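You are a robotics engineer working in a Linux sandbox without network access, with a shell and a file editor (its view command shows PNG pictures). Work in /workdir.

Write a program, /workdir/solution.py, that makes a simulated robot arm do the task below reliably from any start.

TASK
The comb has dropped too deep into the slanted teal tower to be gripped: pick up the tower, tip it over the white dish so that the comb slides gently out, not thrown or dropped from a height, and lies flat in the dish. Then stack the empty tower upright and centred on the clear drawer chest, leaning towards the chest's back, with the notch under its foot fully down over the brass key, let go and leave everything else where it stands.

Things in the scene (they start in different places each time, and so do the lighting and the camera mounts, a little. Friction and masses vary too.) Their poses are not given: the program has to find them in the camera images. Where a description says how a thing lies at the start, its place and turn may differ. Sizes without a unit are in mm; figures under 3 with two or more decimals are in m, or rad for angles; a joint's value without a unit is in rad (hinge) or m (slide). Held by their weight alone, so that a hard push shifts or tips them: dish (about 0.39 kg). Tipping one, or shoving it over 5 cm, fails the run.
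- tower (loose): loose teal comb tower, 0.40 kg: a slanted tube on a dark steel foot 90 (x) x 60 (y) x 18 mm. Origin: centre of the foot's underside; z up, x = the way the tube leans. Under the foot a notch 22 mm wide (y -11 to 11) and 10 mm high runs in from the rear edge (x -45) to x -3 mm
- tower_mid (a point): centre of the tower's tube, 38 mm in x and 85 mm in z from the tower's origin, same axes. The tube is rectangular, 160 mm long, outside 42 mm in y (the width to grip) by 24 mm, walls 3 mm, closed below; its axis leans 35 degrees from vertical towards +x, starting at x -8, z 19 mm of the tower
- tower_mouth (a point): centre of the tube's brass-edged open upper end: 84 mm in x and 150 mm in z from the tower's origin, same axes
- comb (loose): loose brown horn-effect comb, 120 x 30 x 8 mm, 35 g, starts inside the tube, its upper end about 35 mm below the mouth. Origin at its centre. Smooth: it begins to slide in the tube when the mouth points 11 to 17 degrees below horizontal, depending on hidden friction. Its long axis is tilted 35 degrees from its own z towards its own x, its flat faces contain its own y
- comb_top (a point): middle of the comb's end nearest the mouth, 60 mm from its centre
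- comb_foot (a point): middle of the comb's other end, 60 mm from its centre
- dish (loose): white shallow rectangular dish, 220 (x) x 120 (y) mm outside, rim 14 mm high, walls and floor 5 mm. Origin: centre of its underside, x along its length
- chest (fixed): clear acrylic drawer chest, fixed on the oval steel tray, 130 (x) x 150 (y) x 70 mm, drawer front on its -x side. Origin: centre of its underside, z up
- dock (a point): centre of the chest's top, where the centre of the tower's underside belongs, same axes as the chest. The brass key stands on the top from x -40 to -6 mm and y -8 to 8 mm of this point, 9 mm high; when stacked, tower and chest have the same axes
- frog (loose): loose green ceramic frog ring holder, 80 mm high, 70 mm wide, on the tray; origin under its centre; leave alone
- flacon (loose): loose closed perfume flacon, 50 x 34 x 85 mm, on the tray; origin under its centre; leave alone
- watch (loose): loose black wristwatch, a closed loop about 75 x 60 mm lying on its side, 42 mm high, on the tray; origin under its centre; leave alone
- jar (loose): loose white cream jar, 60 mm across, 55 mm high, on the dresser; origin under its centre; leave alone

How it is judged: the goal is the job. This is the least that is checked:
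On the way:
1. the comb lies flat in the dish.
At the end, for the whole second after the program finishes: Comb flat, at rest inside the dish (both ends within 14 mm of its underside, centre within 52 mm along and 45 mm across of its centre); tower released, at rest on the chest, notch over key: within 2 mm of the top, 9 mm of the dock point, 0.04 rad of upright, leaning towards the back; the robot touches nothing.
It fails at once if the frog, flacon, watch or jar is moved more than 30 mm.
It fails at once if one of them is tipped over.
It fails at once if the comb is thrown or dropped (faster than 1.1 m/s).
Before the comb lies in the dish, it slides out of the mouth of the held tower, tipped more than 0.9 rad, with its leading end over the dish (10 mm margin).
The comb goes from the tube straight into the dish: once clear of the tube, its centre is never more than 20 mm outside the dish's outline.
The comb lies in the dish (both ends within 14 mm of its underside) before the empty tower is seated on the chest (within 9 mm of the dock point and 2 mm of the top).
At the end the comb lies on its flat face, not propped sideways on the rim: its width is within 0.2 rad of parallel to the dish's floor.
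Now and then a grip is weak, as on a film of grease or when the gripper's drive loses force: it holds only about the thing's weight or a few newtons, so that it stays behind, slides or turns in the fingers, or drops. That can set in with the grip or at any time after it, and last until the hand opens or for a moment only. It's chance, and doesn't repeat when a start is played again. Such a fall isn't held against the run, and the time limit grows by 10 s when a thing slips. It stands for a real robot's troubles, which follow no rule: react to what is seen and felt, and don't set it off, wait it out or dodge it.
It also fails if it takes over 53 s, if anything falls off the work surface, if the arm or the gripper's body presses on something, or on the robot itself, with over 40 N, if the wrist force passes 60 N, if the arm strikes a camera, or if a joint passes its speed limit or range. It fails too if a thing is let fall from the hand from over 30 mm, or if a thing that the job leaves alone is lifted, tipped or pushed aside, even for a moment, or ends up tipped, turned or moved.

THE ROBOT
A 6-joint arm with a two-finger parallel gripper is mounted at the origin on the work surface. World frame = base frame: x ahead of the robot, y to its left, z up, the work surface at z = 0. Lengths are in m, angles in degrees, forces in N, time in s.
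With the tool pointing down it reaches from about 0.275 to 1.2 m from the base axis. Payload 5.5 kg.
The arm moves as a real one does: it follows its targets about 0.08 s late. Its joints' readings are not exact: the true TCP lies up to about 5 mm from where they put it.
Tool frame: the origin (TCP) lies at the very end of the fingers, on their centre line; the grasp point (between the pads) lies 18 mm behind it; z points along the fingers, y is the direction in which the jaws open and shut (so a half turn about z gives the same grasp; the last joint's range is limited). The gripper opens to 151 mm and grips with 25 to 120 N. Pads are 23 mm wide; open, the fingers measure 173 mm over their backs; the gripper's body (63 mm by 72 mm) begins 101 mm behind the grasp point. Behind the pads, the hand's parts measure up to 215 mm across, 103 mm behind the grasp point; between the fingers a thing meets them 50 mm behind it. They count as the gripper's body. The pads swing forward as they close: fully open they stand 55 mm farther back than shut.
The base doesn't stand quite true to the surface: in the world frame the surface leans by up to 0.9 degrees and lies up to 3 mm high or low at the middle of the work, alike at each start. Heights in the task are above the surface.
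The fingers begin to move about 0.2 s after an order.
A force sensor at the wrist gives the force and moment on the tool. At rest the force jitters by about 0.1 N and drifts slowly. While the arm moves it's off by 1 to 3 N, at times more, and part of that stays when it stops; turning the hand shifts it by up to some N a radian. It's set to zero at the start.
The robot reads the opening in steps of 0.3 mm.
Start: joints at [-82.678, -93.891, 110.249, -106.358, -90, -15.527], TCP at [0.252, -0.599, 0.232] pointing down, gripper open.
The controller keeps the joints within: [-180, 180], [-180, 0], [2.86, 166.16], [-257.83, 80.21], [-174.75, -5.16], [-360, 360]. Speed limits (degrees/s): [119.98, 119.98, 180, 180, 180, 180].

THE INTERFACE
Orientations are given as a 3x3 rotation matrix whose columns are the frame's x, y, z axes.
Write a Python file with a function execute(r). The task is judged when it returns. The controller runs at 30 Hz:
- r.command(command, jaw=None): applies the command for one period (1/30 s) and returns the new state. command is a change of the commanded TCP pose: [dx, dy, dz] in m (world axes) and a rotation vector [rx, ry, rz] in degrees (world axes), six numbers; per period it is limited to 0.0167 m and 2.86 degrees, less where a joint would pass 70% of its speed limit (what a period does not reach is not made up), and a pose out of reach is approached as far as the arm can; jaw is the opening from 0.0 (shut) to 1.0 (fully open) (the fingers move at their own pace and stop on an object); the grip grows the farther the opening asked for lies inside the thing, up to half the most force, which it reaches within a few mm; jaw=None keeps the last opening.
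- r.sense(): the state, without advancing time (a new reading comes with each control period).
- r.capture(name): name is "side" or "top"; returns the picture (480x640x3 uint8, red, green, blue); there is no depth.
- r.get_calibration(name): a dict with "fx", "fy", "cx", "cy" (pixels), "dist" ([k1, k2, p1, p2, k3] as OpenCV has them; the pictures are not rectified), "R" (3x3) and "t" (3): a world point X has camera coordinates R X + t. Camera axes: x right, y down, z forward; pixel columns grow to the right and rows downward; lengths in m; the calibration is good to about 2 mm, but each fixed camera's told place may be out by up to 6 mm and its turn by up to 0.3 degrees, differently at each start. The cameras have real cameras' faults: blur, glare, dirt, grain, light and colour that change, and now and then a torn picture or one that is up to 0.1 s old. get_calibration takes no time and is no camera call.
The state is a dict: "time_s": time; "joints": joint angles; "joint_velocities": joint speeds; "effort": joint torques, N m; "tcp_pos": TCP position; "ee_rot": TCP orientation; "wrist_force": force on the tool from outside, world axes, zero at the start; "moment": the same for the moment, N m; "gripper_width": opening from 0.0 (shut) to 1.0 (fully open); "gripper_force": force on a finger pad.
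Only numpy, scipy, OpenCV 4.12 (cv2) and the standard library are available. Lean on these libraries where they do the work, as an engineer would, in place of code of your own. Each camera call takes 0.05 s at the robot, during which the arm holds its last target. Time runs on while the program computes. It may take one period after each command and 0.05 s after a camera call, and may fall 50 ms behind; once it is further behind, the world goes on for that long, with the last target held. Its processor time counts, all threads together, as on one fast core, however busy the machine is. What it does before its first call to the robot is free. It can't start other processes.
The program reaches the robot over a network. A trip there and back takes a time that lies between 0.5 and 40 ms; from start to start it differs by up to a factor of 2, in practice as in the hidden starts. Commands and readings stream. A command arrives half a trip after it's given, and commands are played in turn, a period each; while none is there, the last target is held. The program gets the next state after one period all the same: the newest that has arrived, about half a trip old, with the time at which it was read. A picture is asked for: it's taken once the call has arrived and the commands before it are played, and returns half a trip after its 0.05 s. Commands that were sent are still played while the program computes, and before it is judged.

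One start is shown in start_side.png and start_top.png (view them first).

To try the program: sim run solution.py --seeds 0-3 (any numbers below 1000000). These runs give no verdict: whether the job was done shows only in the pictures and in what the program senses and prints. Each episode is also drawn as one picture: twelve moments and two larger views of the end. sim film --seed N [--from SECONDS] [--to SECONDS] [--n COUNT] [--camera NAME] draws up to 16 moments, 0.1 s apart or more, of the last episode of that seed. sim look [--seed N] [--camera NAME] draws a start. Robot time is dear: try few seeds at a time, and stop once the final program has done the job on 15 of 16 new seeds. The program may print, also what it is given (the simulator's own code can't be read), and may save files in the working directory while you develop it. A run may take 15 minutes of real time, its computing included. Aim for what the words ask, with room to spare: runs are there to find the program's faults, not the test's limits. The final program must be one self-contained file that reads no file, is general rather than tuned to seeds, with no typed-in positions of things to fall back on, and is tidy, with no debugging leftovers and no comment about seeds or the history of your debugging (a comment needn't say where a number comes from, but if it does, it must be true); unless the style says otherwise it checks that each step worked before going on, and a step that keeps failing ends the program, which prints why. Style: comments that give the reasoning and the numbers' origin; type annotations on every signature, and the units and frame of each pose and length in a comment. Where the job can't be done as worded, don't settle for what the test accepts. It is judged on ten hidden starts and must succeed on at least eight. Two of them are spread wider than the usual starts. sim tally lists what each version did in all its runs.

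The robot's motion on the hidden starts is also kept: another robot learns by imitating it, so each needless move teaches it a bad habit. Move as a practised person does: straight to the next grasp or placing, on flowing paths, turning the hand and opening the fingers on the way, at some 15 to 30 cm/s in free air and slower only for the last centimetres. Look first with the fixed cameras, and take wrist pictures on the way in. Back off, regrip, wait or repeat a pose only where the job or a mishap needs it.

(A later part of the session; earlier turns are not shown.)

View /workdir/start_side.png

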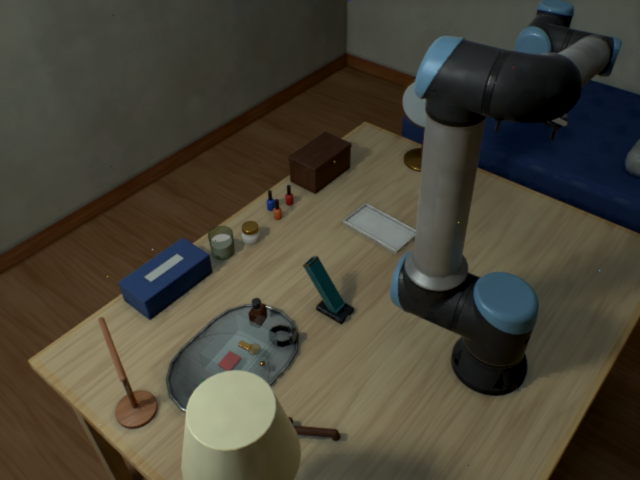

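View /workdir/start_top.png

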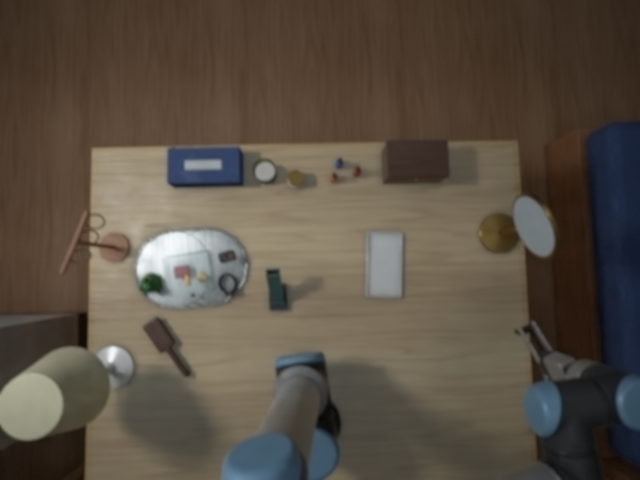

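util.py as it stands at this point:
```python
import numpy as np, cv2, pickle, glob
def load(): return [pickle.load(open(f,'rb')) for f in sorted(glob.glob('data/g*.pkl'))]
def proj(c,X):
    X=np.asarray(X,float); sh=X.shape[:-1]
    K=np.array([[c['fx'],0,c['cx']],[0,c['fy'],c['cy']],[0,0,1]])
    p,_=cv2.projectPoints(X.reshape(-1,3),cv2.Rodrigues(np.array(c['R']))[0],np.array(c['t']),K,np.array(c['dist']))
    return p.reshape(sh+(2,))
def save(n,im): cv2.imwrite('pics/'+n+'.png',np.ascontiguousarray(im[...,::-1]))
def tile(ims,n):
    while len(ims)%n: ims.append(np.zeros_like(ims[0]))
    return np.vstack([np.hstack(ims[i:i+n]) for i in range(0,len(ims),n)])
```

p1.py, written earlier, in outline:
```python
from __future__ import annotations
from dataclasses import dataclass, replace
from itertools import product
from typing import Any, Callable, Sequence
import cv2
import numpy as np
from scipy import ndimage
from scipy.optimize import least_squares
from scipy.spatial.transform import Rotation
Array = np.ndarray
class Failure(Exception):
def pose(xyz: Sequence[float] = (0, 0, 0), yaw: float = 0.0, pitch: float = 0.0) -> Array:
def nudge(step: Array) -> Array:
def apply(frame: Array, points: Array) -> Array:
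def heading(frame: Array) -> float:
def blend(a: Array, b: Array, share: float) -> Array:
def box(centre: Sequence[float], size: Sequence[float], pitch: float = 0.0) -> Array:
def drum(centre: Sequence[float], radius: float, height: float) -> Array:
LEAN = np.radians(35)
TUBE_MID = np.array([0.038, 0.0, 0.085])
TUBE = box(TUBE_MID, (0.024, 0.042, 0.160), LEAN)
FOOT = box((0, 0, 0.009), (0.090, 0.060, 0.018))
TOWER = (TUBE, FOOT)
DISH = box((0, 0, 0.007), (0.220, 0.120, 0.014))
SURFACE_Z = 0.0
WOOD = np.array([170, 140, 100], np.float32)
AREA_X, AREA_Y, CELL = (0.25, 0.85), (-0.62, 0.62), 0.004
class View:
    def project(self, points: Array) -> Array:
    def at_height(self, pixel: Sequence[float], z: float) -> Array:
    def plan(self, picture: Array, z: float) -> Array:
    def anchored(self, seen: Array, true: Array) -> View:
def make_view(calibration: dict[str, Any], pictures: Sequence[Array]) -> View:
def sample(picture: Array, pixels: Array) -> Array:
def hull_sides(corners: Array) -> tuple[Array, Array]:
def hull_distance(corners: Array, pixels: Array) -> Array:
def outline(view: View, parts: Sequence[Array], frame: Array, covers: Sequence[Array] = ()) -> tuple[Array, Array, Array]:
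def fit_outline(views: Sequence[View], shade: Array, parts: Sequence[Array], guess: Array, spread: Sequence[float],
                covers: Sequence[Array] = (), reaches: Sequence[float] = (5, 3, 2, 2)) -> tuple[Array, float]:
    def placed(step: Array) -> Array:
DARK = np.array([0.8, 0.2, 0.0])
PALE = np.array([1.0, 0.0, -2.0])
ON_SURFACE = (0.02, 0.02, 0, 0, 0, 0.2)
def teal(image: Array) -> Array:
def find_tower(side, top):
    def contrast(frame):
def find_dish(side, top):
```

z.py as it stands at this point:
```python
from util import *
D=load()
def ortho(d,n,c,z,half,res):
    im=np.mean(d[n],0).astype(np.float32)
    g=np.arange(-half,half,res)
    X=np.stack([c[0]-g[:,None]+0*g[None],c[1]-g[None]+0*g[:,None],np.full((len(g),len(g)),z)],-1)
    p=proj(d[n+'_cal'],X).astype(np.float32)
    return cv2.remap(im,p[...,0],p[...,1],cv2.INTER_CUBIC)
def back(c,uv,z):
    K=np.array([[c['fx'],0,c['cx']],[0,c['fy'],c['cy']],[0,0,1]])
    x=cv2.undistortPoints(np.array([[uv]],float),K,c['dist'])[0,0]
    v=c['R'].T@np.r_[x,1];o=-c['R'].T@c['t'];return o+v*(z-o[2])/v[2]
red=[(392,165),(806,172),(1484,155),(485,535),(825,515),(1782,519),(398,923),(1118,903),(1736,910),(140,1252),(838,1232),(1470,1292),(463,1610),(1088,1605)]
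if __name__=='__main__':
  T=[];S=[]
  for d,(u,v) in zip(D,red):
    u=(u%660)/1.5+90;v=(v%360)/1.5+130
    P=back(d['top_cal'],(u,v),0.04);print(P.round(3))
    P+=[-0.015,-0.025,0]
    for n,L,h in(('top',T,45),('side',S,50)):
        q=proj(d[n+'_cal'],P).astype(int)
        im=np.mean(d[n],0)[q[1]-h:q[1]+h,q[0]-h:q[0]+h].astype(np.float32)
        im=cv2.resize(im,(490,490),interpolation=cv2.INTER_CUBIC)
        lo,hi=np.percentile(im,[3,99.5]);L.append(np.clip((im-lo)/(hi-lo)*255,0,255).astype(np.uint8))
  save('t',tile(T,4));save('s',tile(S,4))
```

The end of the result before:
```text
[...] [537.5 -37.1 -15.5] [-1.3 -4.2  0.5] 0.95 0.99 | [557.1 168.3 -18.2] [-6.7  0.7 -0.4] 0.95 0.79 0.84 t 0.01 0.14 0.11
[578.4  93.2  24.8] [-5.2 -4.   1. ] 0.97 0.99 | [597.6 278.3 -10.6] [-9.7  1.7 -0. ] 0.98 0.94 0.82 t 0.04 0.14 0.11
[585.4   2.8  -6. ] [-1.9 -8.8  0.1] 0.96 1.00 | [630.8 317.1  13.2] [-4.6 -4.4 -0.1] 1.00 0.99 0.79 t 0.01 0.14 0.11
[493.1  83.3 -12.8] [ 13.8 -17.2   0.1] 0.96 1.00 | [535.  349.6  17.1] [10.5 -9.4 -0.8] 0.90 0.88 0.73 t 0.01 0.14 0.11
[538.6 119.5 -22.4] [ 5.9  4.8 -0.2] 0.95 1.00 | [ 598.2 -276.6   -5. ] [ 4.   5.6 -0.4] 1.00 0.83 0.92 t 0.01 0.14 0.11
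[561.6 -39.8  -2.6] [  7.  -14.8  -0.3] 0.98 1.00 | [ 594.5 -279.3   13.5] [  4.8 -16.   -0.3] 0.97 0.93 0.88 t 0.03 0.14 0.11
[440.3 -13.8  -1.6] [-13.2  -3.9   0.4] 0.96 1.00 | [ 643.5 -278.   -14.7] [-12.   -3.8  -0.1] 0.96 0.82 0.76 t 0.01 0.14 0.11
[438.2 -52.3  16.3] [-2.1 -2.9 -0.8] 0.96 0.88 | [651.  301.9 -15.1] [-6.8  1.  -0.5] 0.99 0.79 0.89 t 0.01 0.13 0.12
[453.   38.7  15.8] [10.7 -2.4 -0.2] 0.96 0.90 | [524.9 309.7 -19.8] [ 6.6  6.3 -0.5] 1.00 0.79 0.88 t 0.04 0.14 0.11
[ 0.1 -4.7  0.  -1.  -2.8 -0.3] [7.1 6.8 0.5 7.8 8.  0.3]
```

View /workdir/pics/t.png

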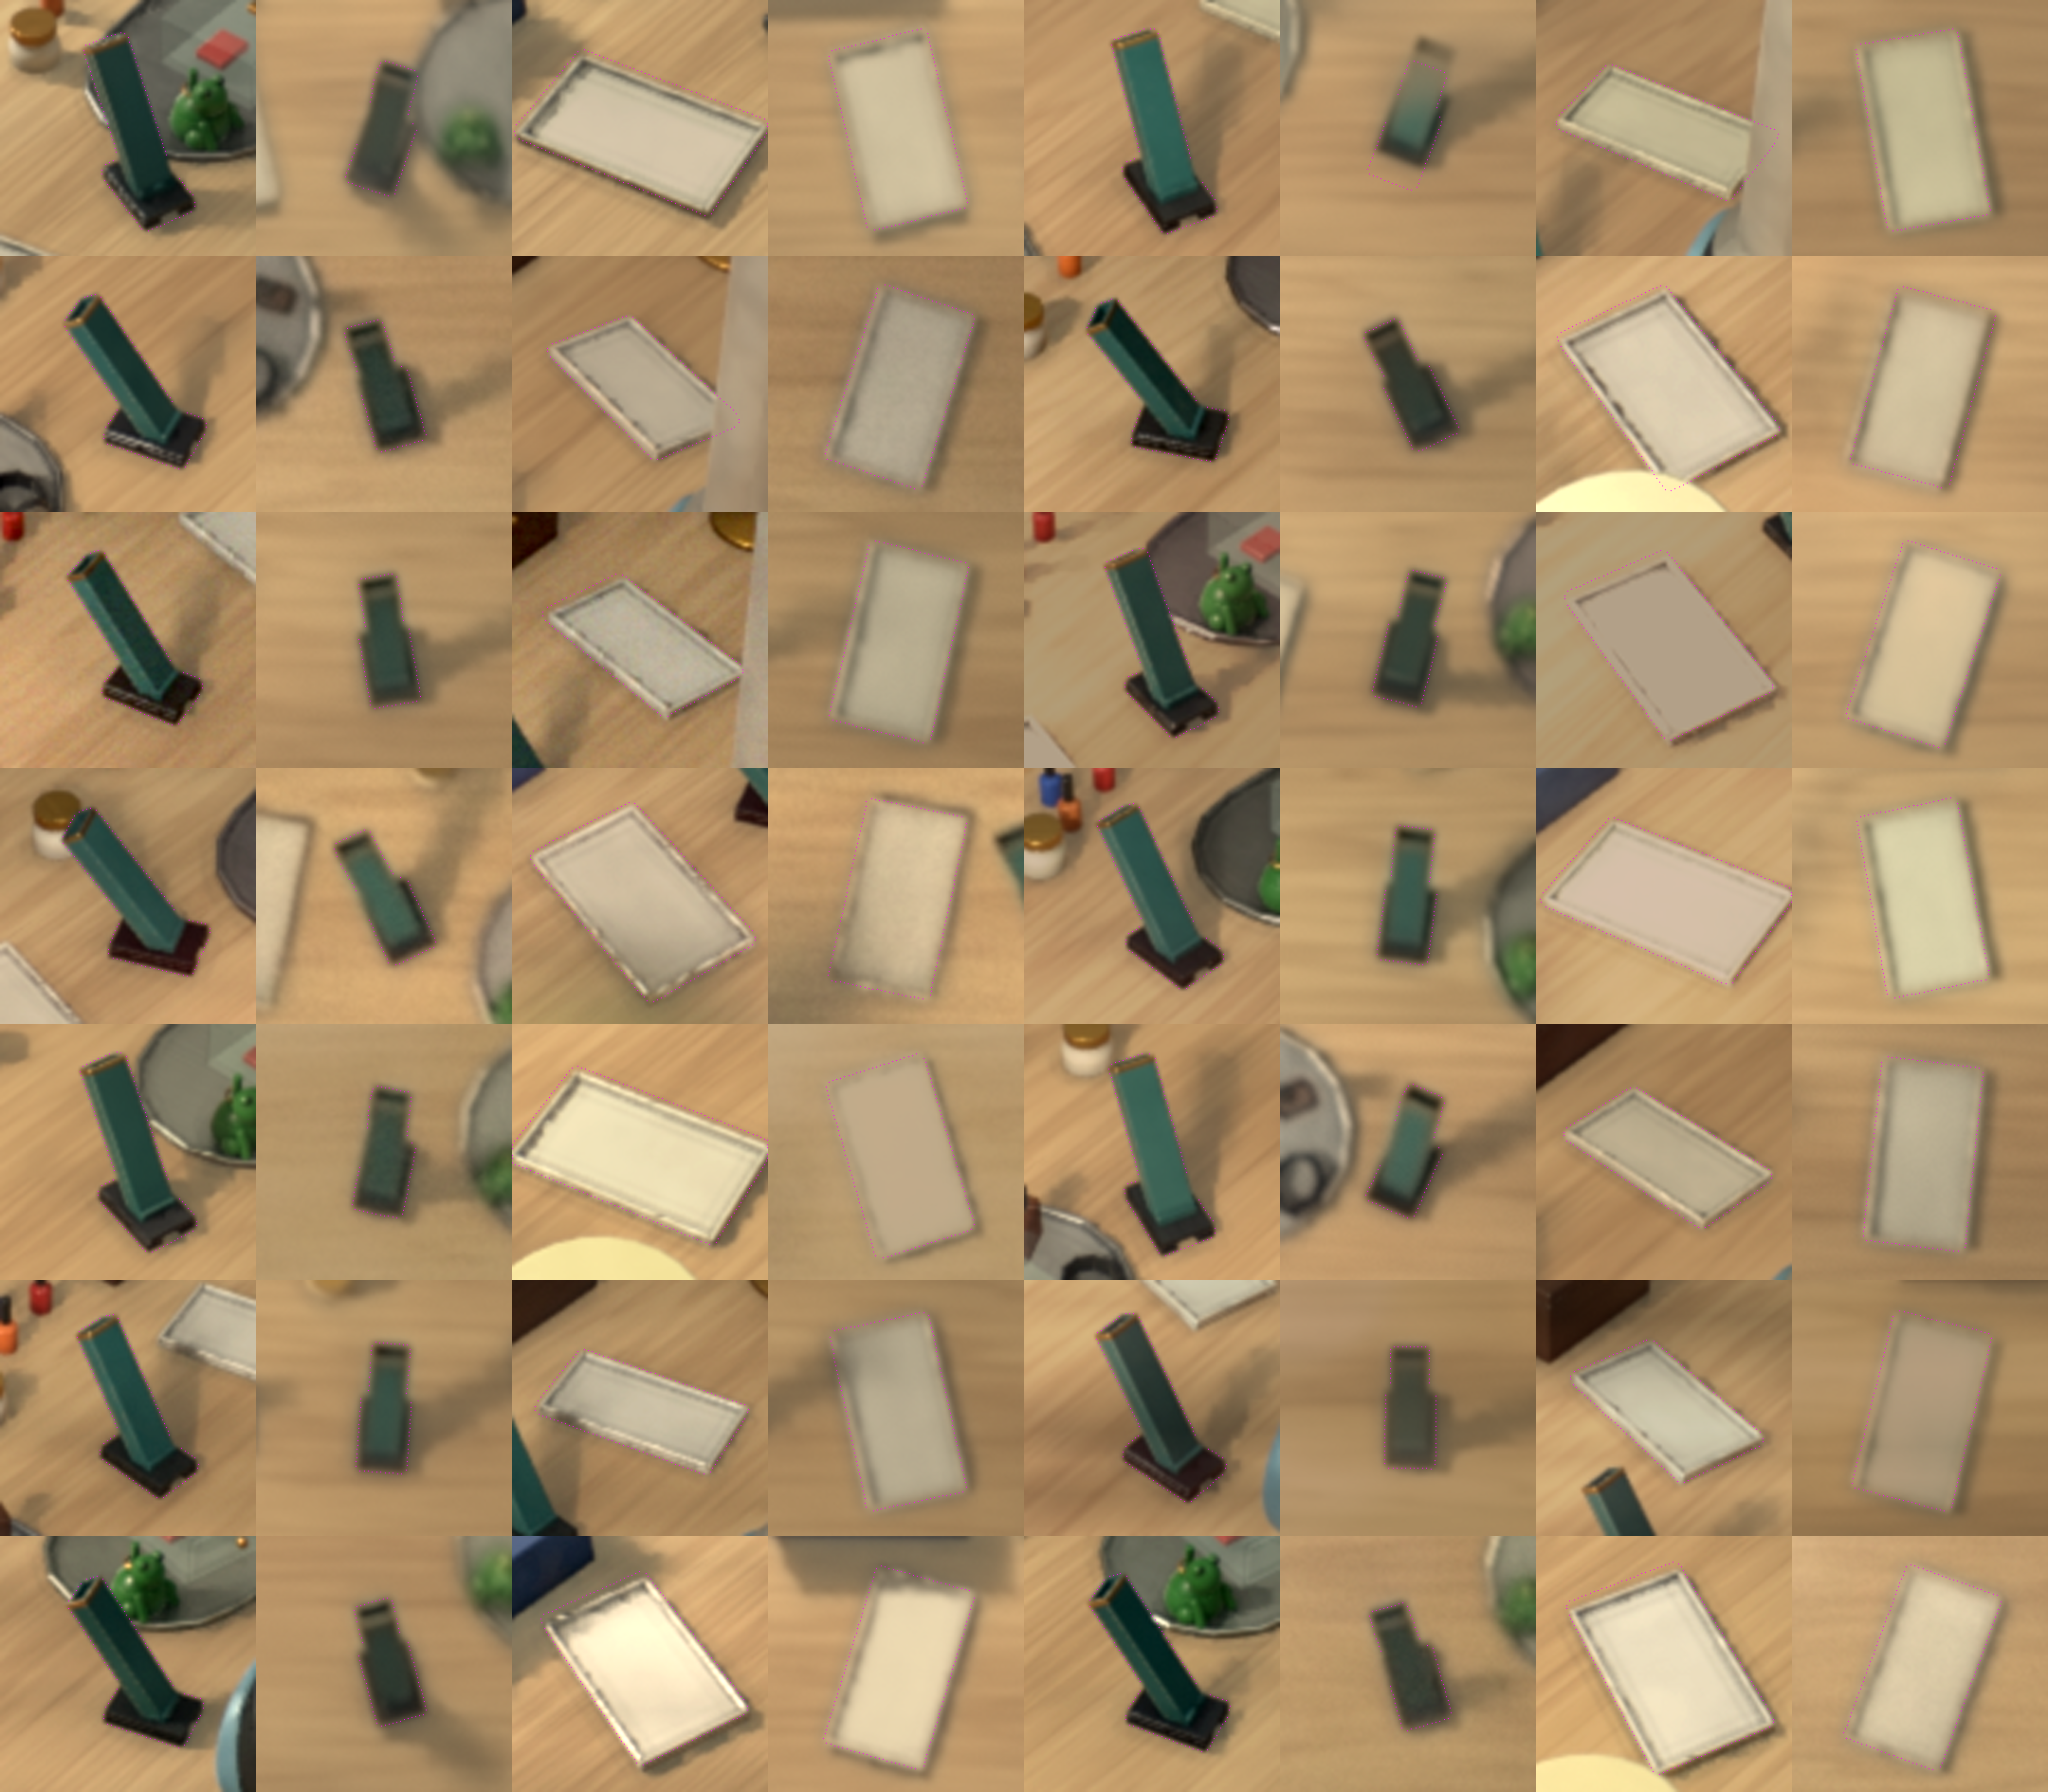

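```bash
cd /workdir; cat > t2.py <<'E'
from util import *
from p1 import *
ims=[]
a=np.arange(0,6.28,.04)
for d in load()[:12]:
    v=make_view(d['side_cal'],d['side'][:3])
    k=cv2.resize(v.image[300:420,430:550],(480,480),interpolation=cv2.INTER_CUBIC).clip(0,255)
    k=(255*(k/255)**.6).astype(np.uint8)
    px=v.project(np.c_[.095*np.cos(a),.095*np.sin(a),0*a])
    for p in ((px-[430,300]+.5)*4).astype(int).clip(0,479): cv2.circle(k,tuple(map(int,p)),1,(255,0,255))
    ims.append(k)
save('t',tile(ims,4))
E
python3 t2.py
```

View /workdir/pics/t.png

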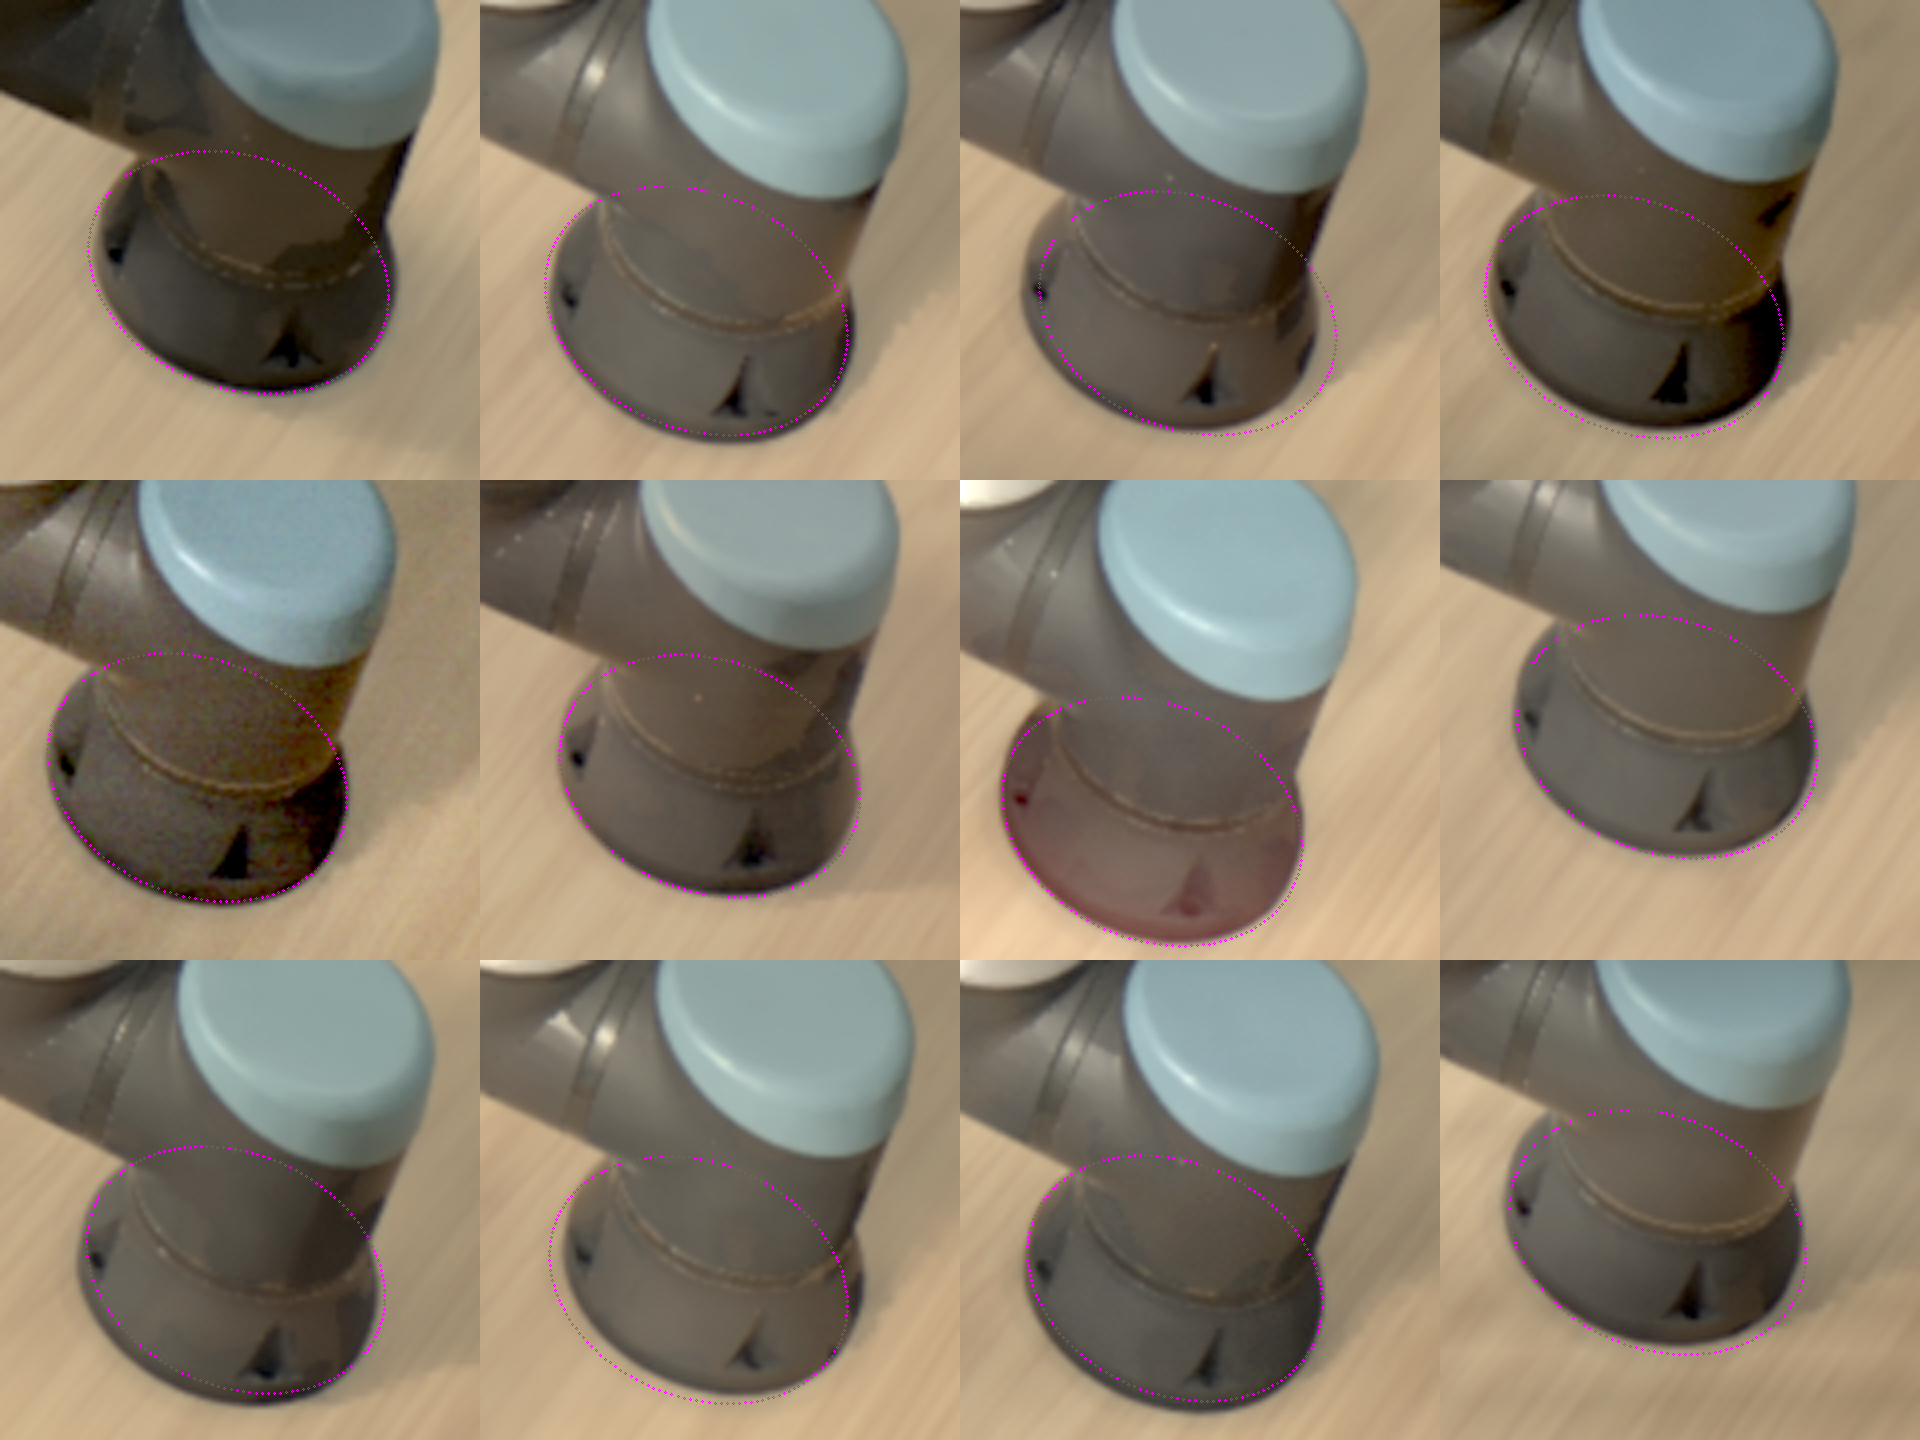

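```bash
cd /workdir; cat > p2.py <<'E'
from p1 import *
DOCK_Z=0.074
def ball(centre, radius):
    return np.vstack([drum(centre, radius * np.cos(a), 2 * radius * np.sin(a)) for a in (0.3, 1.0)])
KEY=box((-0.023,0,0.0045),(0.034,0.016,0.009))
def marks(p):
    return (box(p[0:3],p[3:6]),drum(p[6:9],p[9],p[10]),ball((p[11],0,p[12]),p[13]),KEY)
P0=np.array([.010,.025,-.055,.04,.05,.012,-.015,-.035,-.055,.016,.01,-.073,-.035,.007])
def chroma(image):
    return image @ np.float32([[1, 0], [-1, 1], [0, -1]])
def patch(view, parts, frame, margin):
    corners=view.project(apply(frame,np.vstack(parts)))
    lo=np.clip(corners.min(0)-margin,0,(630,470)).astype(int);hi=np.clip(corners.max(0)+margin+1,lo+2,(640,480)).astype(int)
    pixels=np.mgrid[lo[0]:hi[0],lo[1]:hi[1]].reshape(2,-1).T
    near=np.min([hull_distance(view.project(apply(frame,p)),pixels) for p in parts],0)<margin
    pixels=pixels[near]
    return pixels,chroma(view.image[pixels[:,1],pixels[:,0]])
def paint(view,parts,frame,pixels,colours,blur):
    c=(pixels-pixels.mean(0))/20
    layers=np.vstack([np.ones(len(c)),c.T])
    for part in parts:
        cover=0.5-0.5*np.tanh(0.85*hull_distance(view.project(apply(frame,part)),pixels)/blur)
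        layers=np.vstack([layers*(1-cover),cover])
    coef=np.linalg.solve(layers@layers.T+1e-3*np.eye(len(layers)),layers@colours)
    return (colours-layers.T@coef).ravel(),coef
def fit(view,parts,guess,blur,margins=(6,3.5)):
    for m in margins:
        px,col=patch(view,parts,guess,m)
        f=lambda s:paint(view,parts,guess@nudge([s[0]*.003,s[1]*.003,0,0,0,s[2]*.05]),px,col,blur*m/3.5)[0]
        s=least_squares(f,np.zeros(3),diff_step=None,loss='soft_l1',f_scale=8,max_nfev=10,xtol=1e-2,ftol=1e-4).x
        guess=guess@nudge([s[0]*.003,s[1]*.003,0,0,0,s[2]*.05])
    return guess
E
cat > t3.py <<'E'
from z import *
from p2 import *
np.set_printoptions(precision=1,suppress=True,linewidth=200)
def f(T): return np.r_[T[:2,3]*1000,np.degrees(heading(T))]
yaws=[2,-6,-11,0,-12,-5,12,-10,0,0,-7,-3,-13,-12]
obs=[]
for d,(u,v),yw in zip(D,red,yaws):
    u=(u%660)/1.5+90;v=(v%360)/1.5+130
    V=[make_view(d[n+'_cal'],d[n][:3]) for n in('side','top')]
    p=V[1].at_height((u,v),0.02)
    T=pose(p,np.radians(yw))@pose(-P0[:3]);T[2,3]=DOCK_Z
    for w,b in zip(V,(0.9,1.4)): obs.append([w,fit(w,marks(P0),T,b,(12,8,5)),b])
P=P0.copy();B=np.array([.9,1.4])
from scipy.sparse import lil_matrix
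for it in range(3):
    pa=[patch(w,marks(P),T,3.5) for w,T,b in obs]
    def res(x):
        M=marks(P+x[:14]*.001)
        return np.concatenate([paint(w,M,T@nudge([*x[16+3*i:18+3*i]*.001,0,0,0,x[18+3*i]*.02]),*pa[i],B[i%2]+.1*x[14+i%2])[0] for i,(w,T,b) in enumerate(obs)])
    n=[2*len(p[0]) for p in pa];S=lil_matrix((sum(n),16+3*len(obs)));S[:,:16]=1;o=0
    for i,k in enumerate(n): S[o:o+k,16+3*i:19+3*i]=1;o+=k
    r=least_squares(res,np.zeros(S.shape[1]),jac_sparsity=S,loss='soft_l1',f_scale=8,max_nfev=12);x=r.x
    P=P+x[:14]*.001;B=B+.1*x[14:16]
    for i,o in enumerate(obs): o[1]=o[1]@nudge([*x[16+3*i:18+3*i]*.001,0,0,0,x[18+3*i]*.02])
    print(P*1000,B,r.cost)
ims=[]
for i,(w,T,b) in enumerate(obs):
    if i%2: print(f(obs[i-1][1]),f(T)-f(obs[i-1][1]),paint(obs[i-1][0],marks(P),obs[i-1][1],*pa[i-1],.9)[1][[0,3,4,5,6]].ravel().round(),paint(w,marks(P),T,*pa[i],1.4)[1][[0,3,4,5,6]].ravel().round())
    c=w.project(T[:3,3]-[0,0,.035]).astype(int)-40
    k=cv2.resize(w.image[c[1]:c[1]+80,c[0]:c[0]+80],(400,400),interpolation=cv2.INTER_CUBIC).clip(0,255).astype(np.uint8)
    for m in marks(P)+(box((0,0,-.035),(.13,.15,.07)),):
        for p in ((outline(w,[m],T)[1]-c+.5)*5).astype(int).clip(0,399): cv2.circle(k,tuple(map(int,p)),1,(0,0,255))
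    ims.append(k)
save('t',tile(ims[:16],4));pickle.dump((P,[o[1] for o in obs]),open('data/chest.pkl','wb'))
E
OMP_NUM_THREADS=1 python3 t3.py
```

View /workdir/pics/t.png

```text
[  9.8  30.6 -49.   35.3  46.9   8.8 -20.3 -34.  -52.1  14.8   7.  -73.1 -34.    5.1] [1.  2.7] 253916.16395362318
[  9.8  30.6 -48.9  35.3  46.9   8.8 -20.3 -34.  -52.   14.8   7.1 -73.1 -34.    5.1] [1.  2.7] 238894.8875941194
[  9.8  30.6 -48.9  35.3  46.9   8.8 -20.3 -34.  -52.1  14.8   7.1 -73.1 -34.    5.1] [1.  2.7] 238870.59211784572
Traceback (most recent call last):
  File "/workdir/t3.py", line 32, in <module>
    for p in ((outline(w,[m],T)[1]-c+.5)*5).astype(int).clip(0,399): cv2.circle(k,tuple(map(int,p)),1,(0,0,255))
               ~~~~~~~^^^^^^^^^
  File "/workdir/p1.py", line 157, in outline
    pixels = view.project(apply(frame, points))
  File "/workdir/p1.py", line 92, in project
    return pixels.reshape(np.shape(points)[:-1] + (2,))
           ^^^^^^^^^^^^^^
AttributeError: 'NoneType' object has no attribute 'reshape'
```

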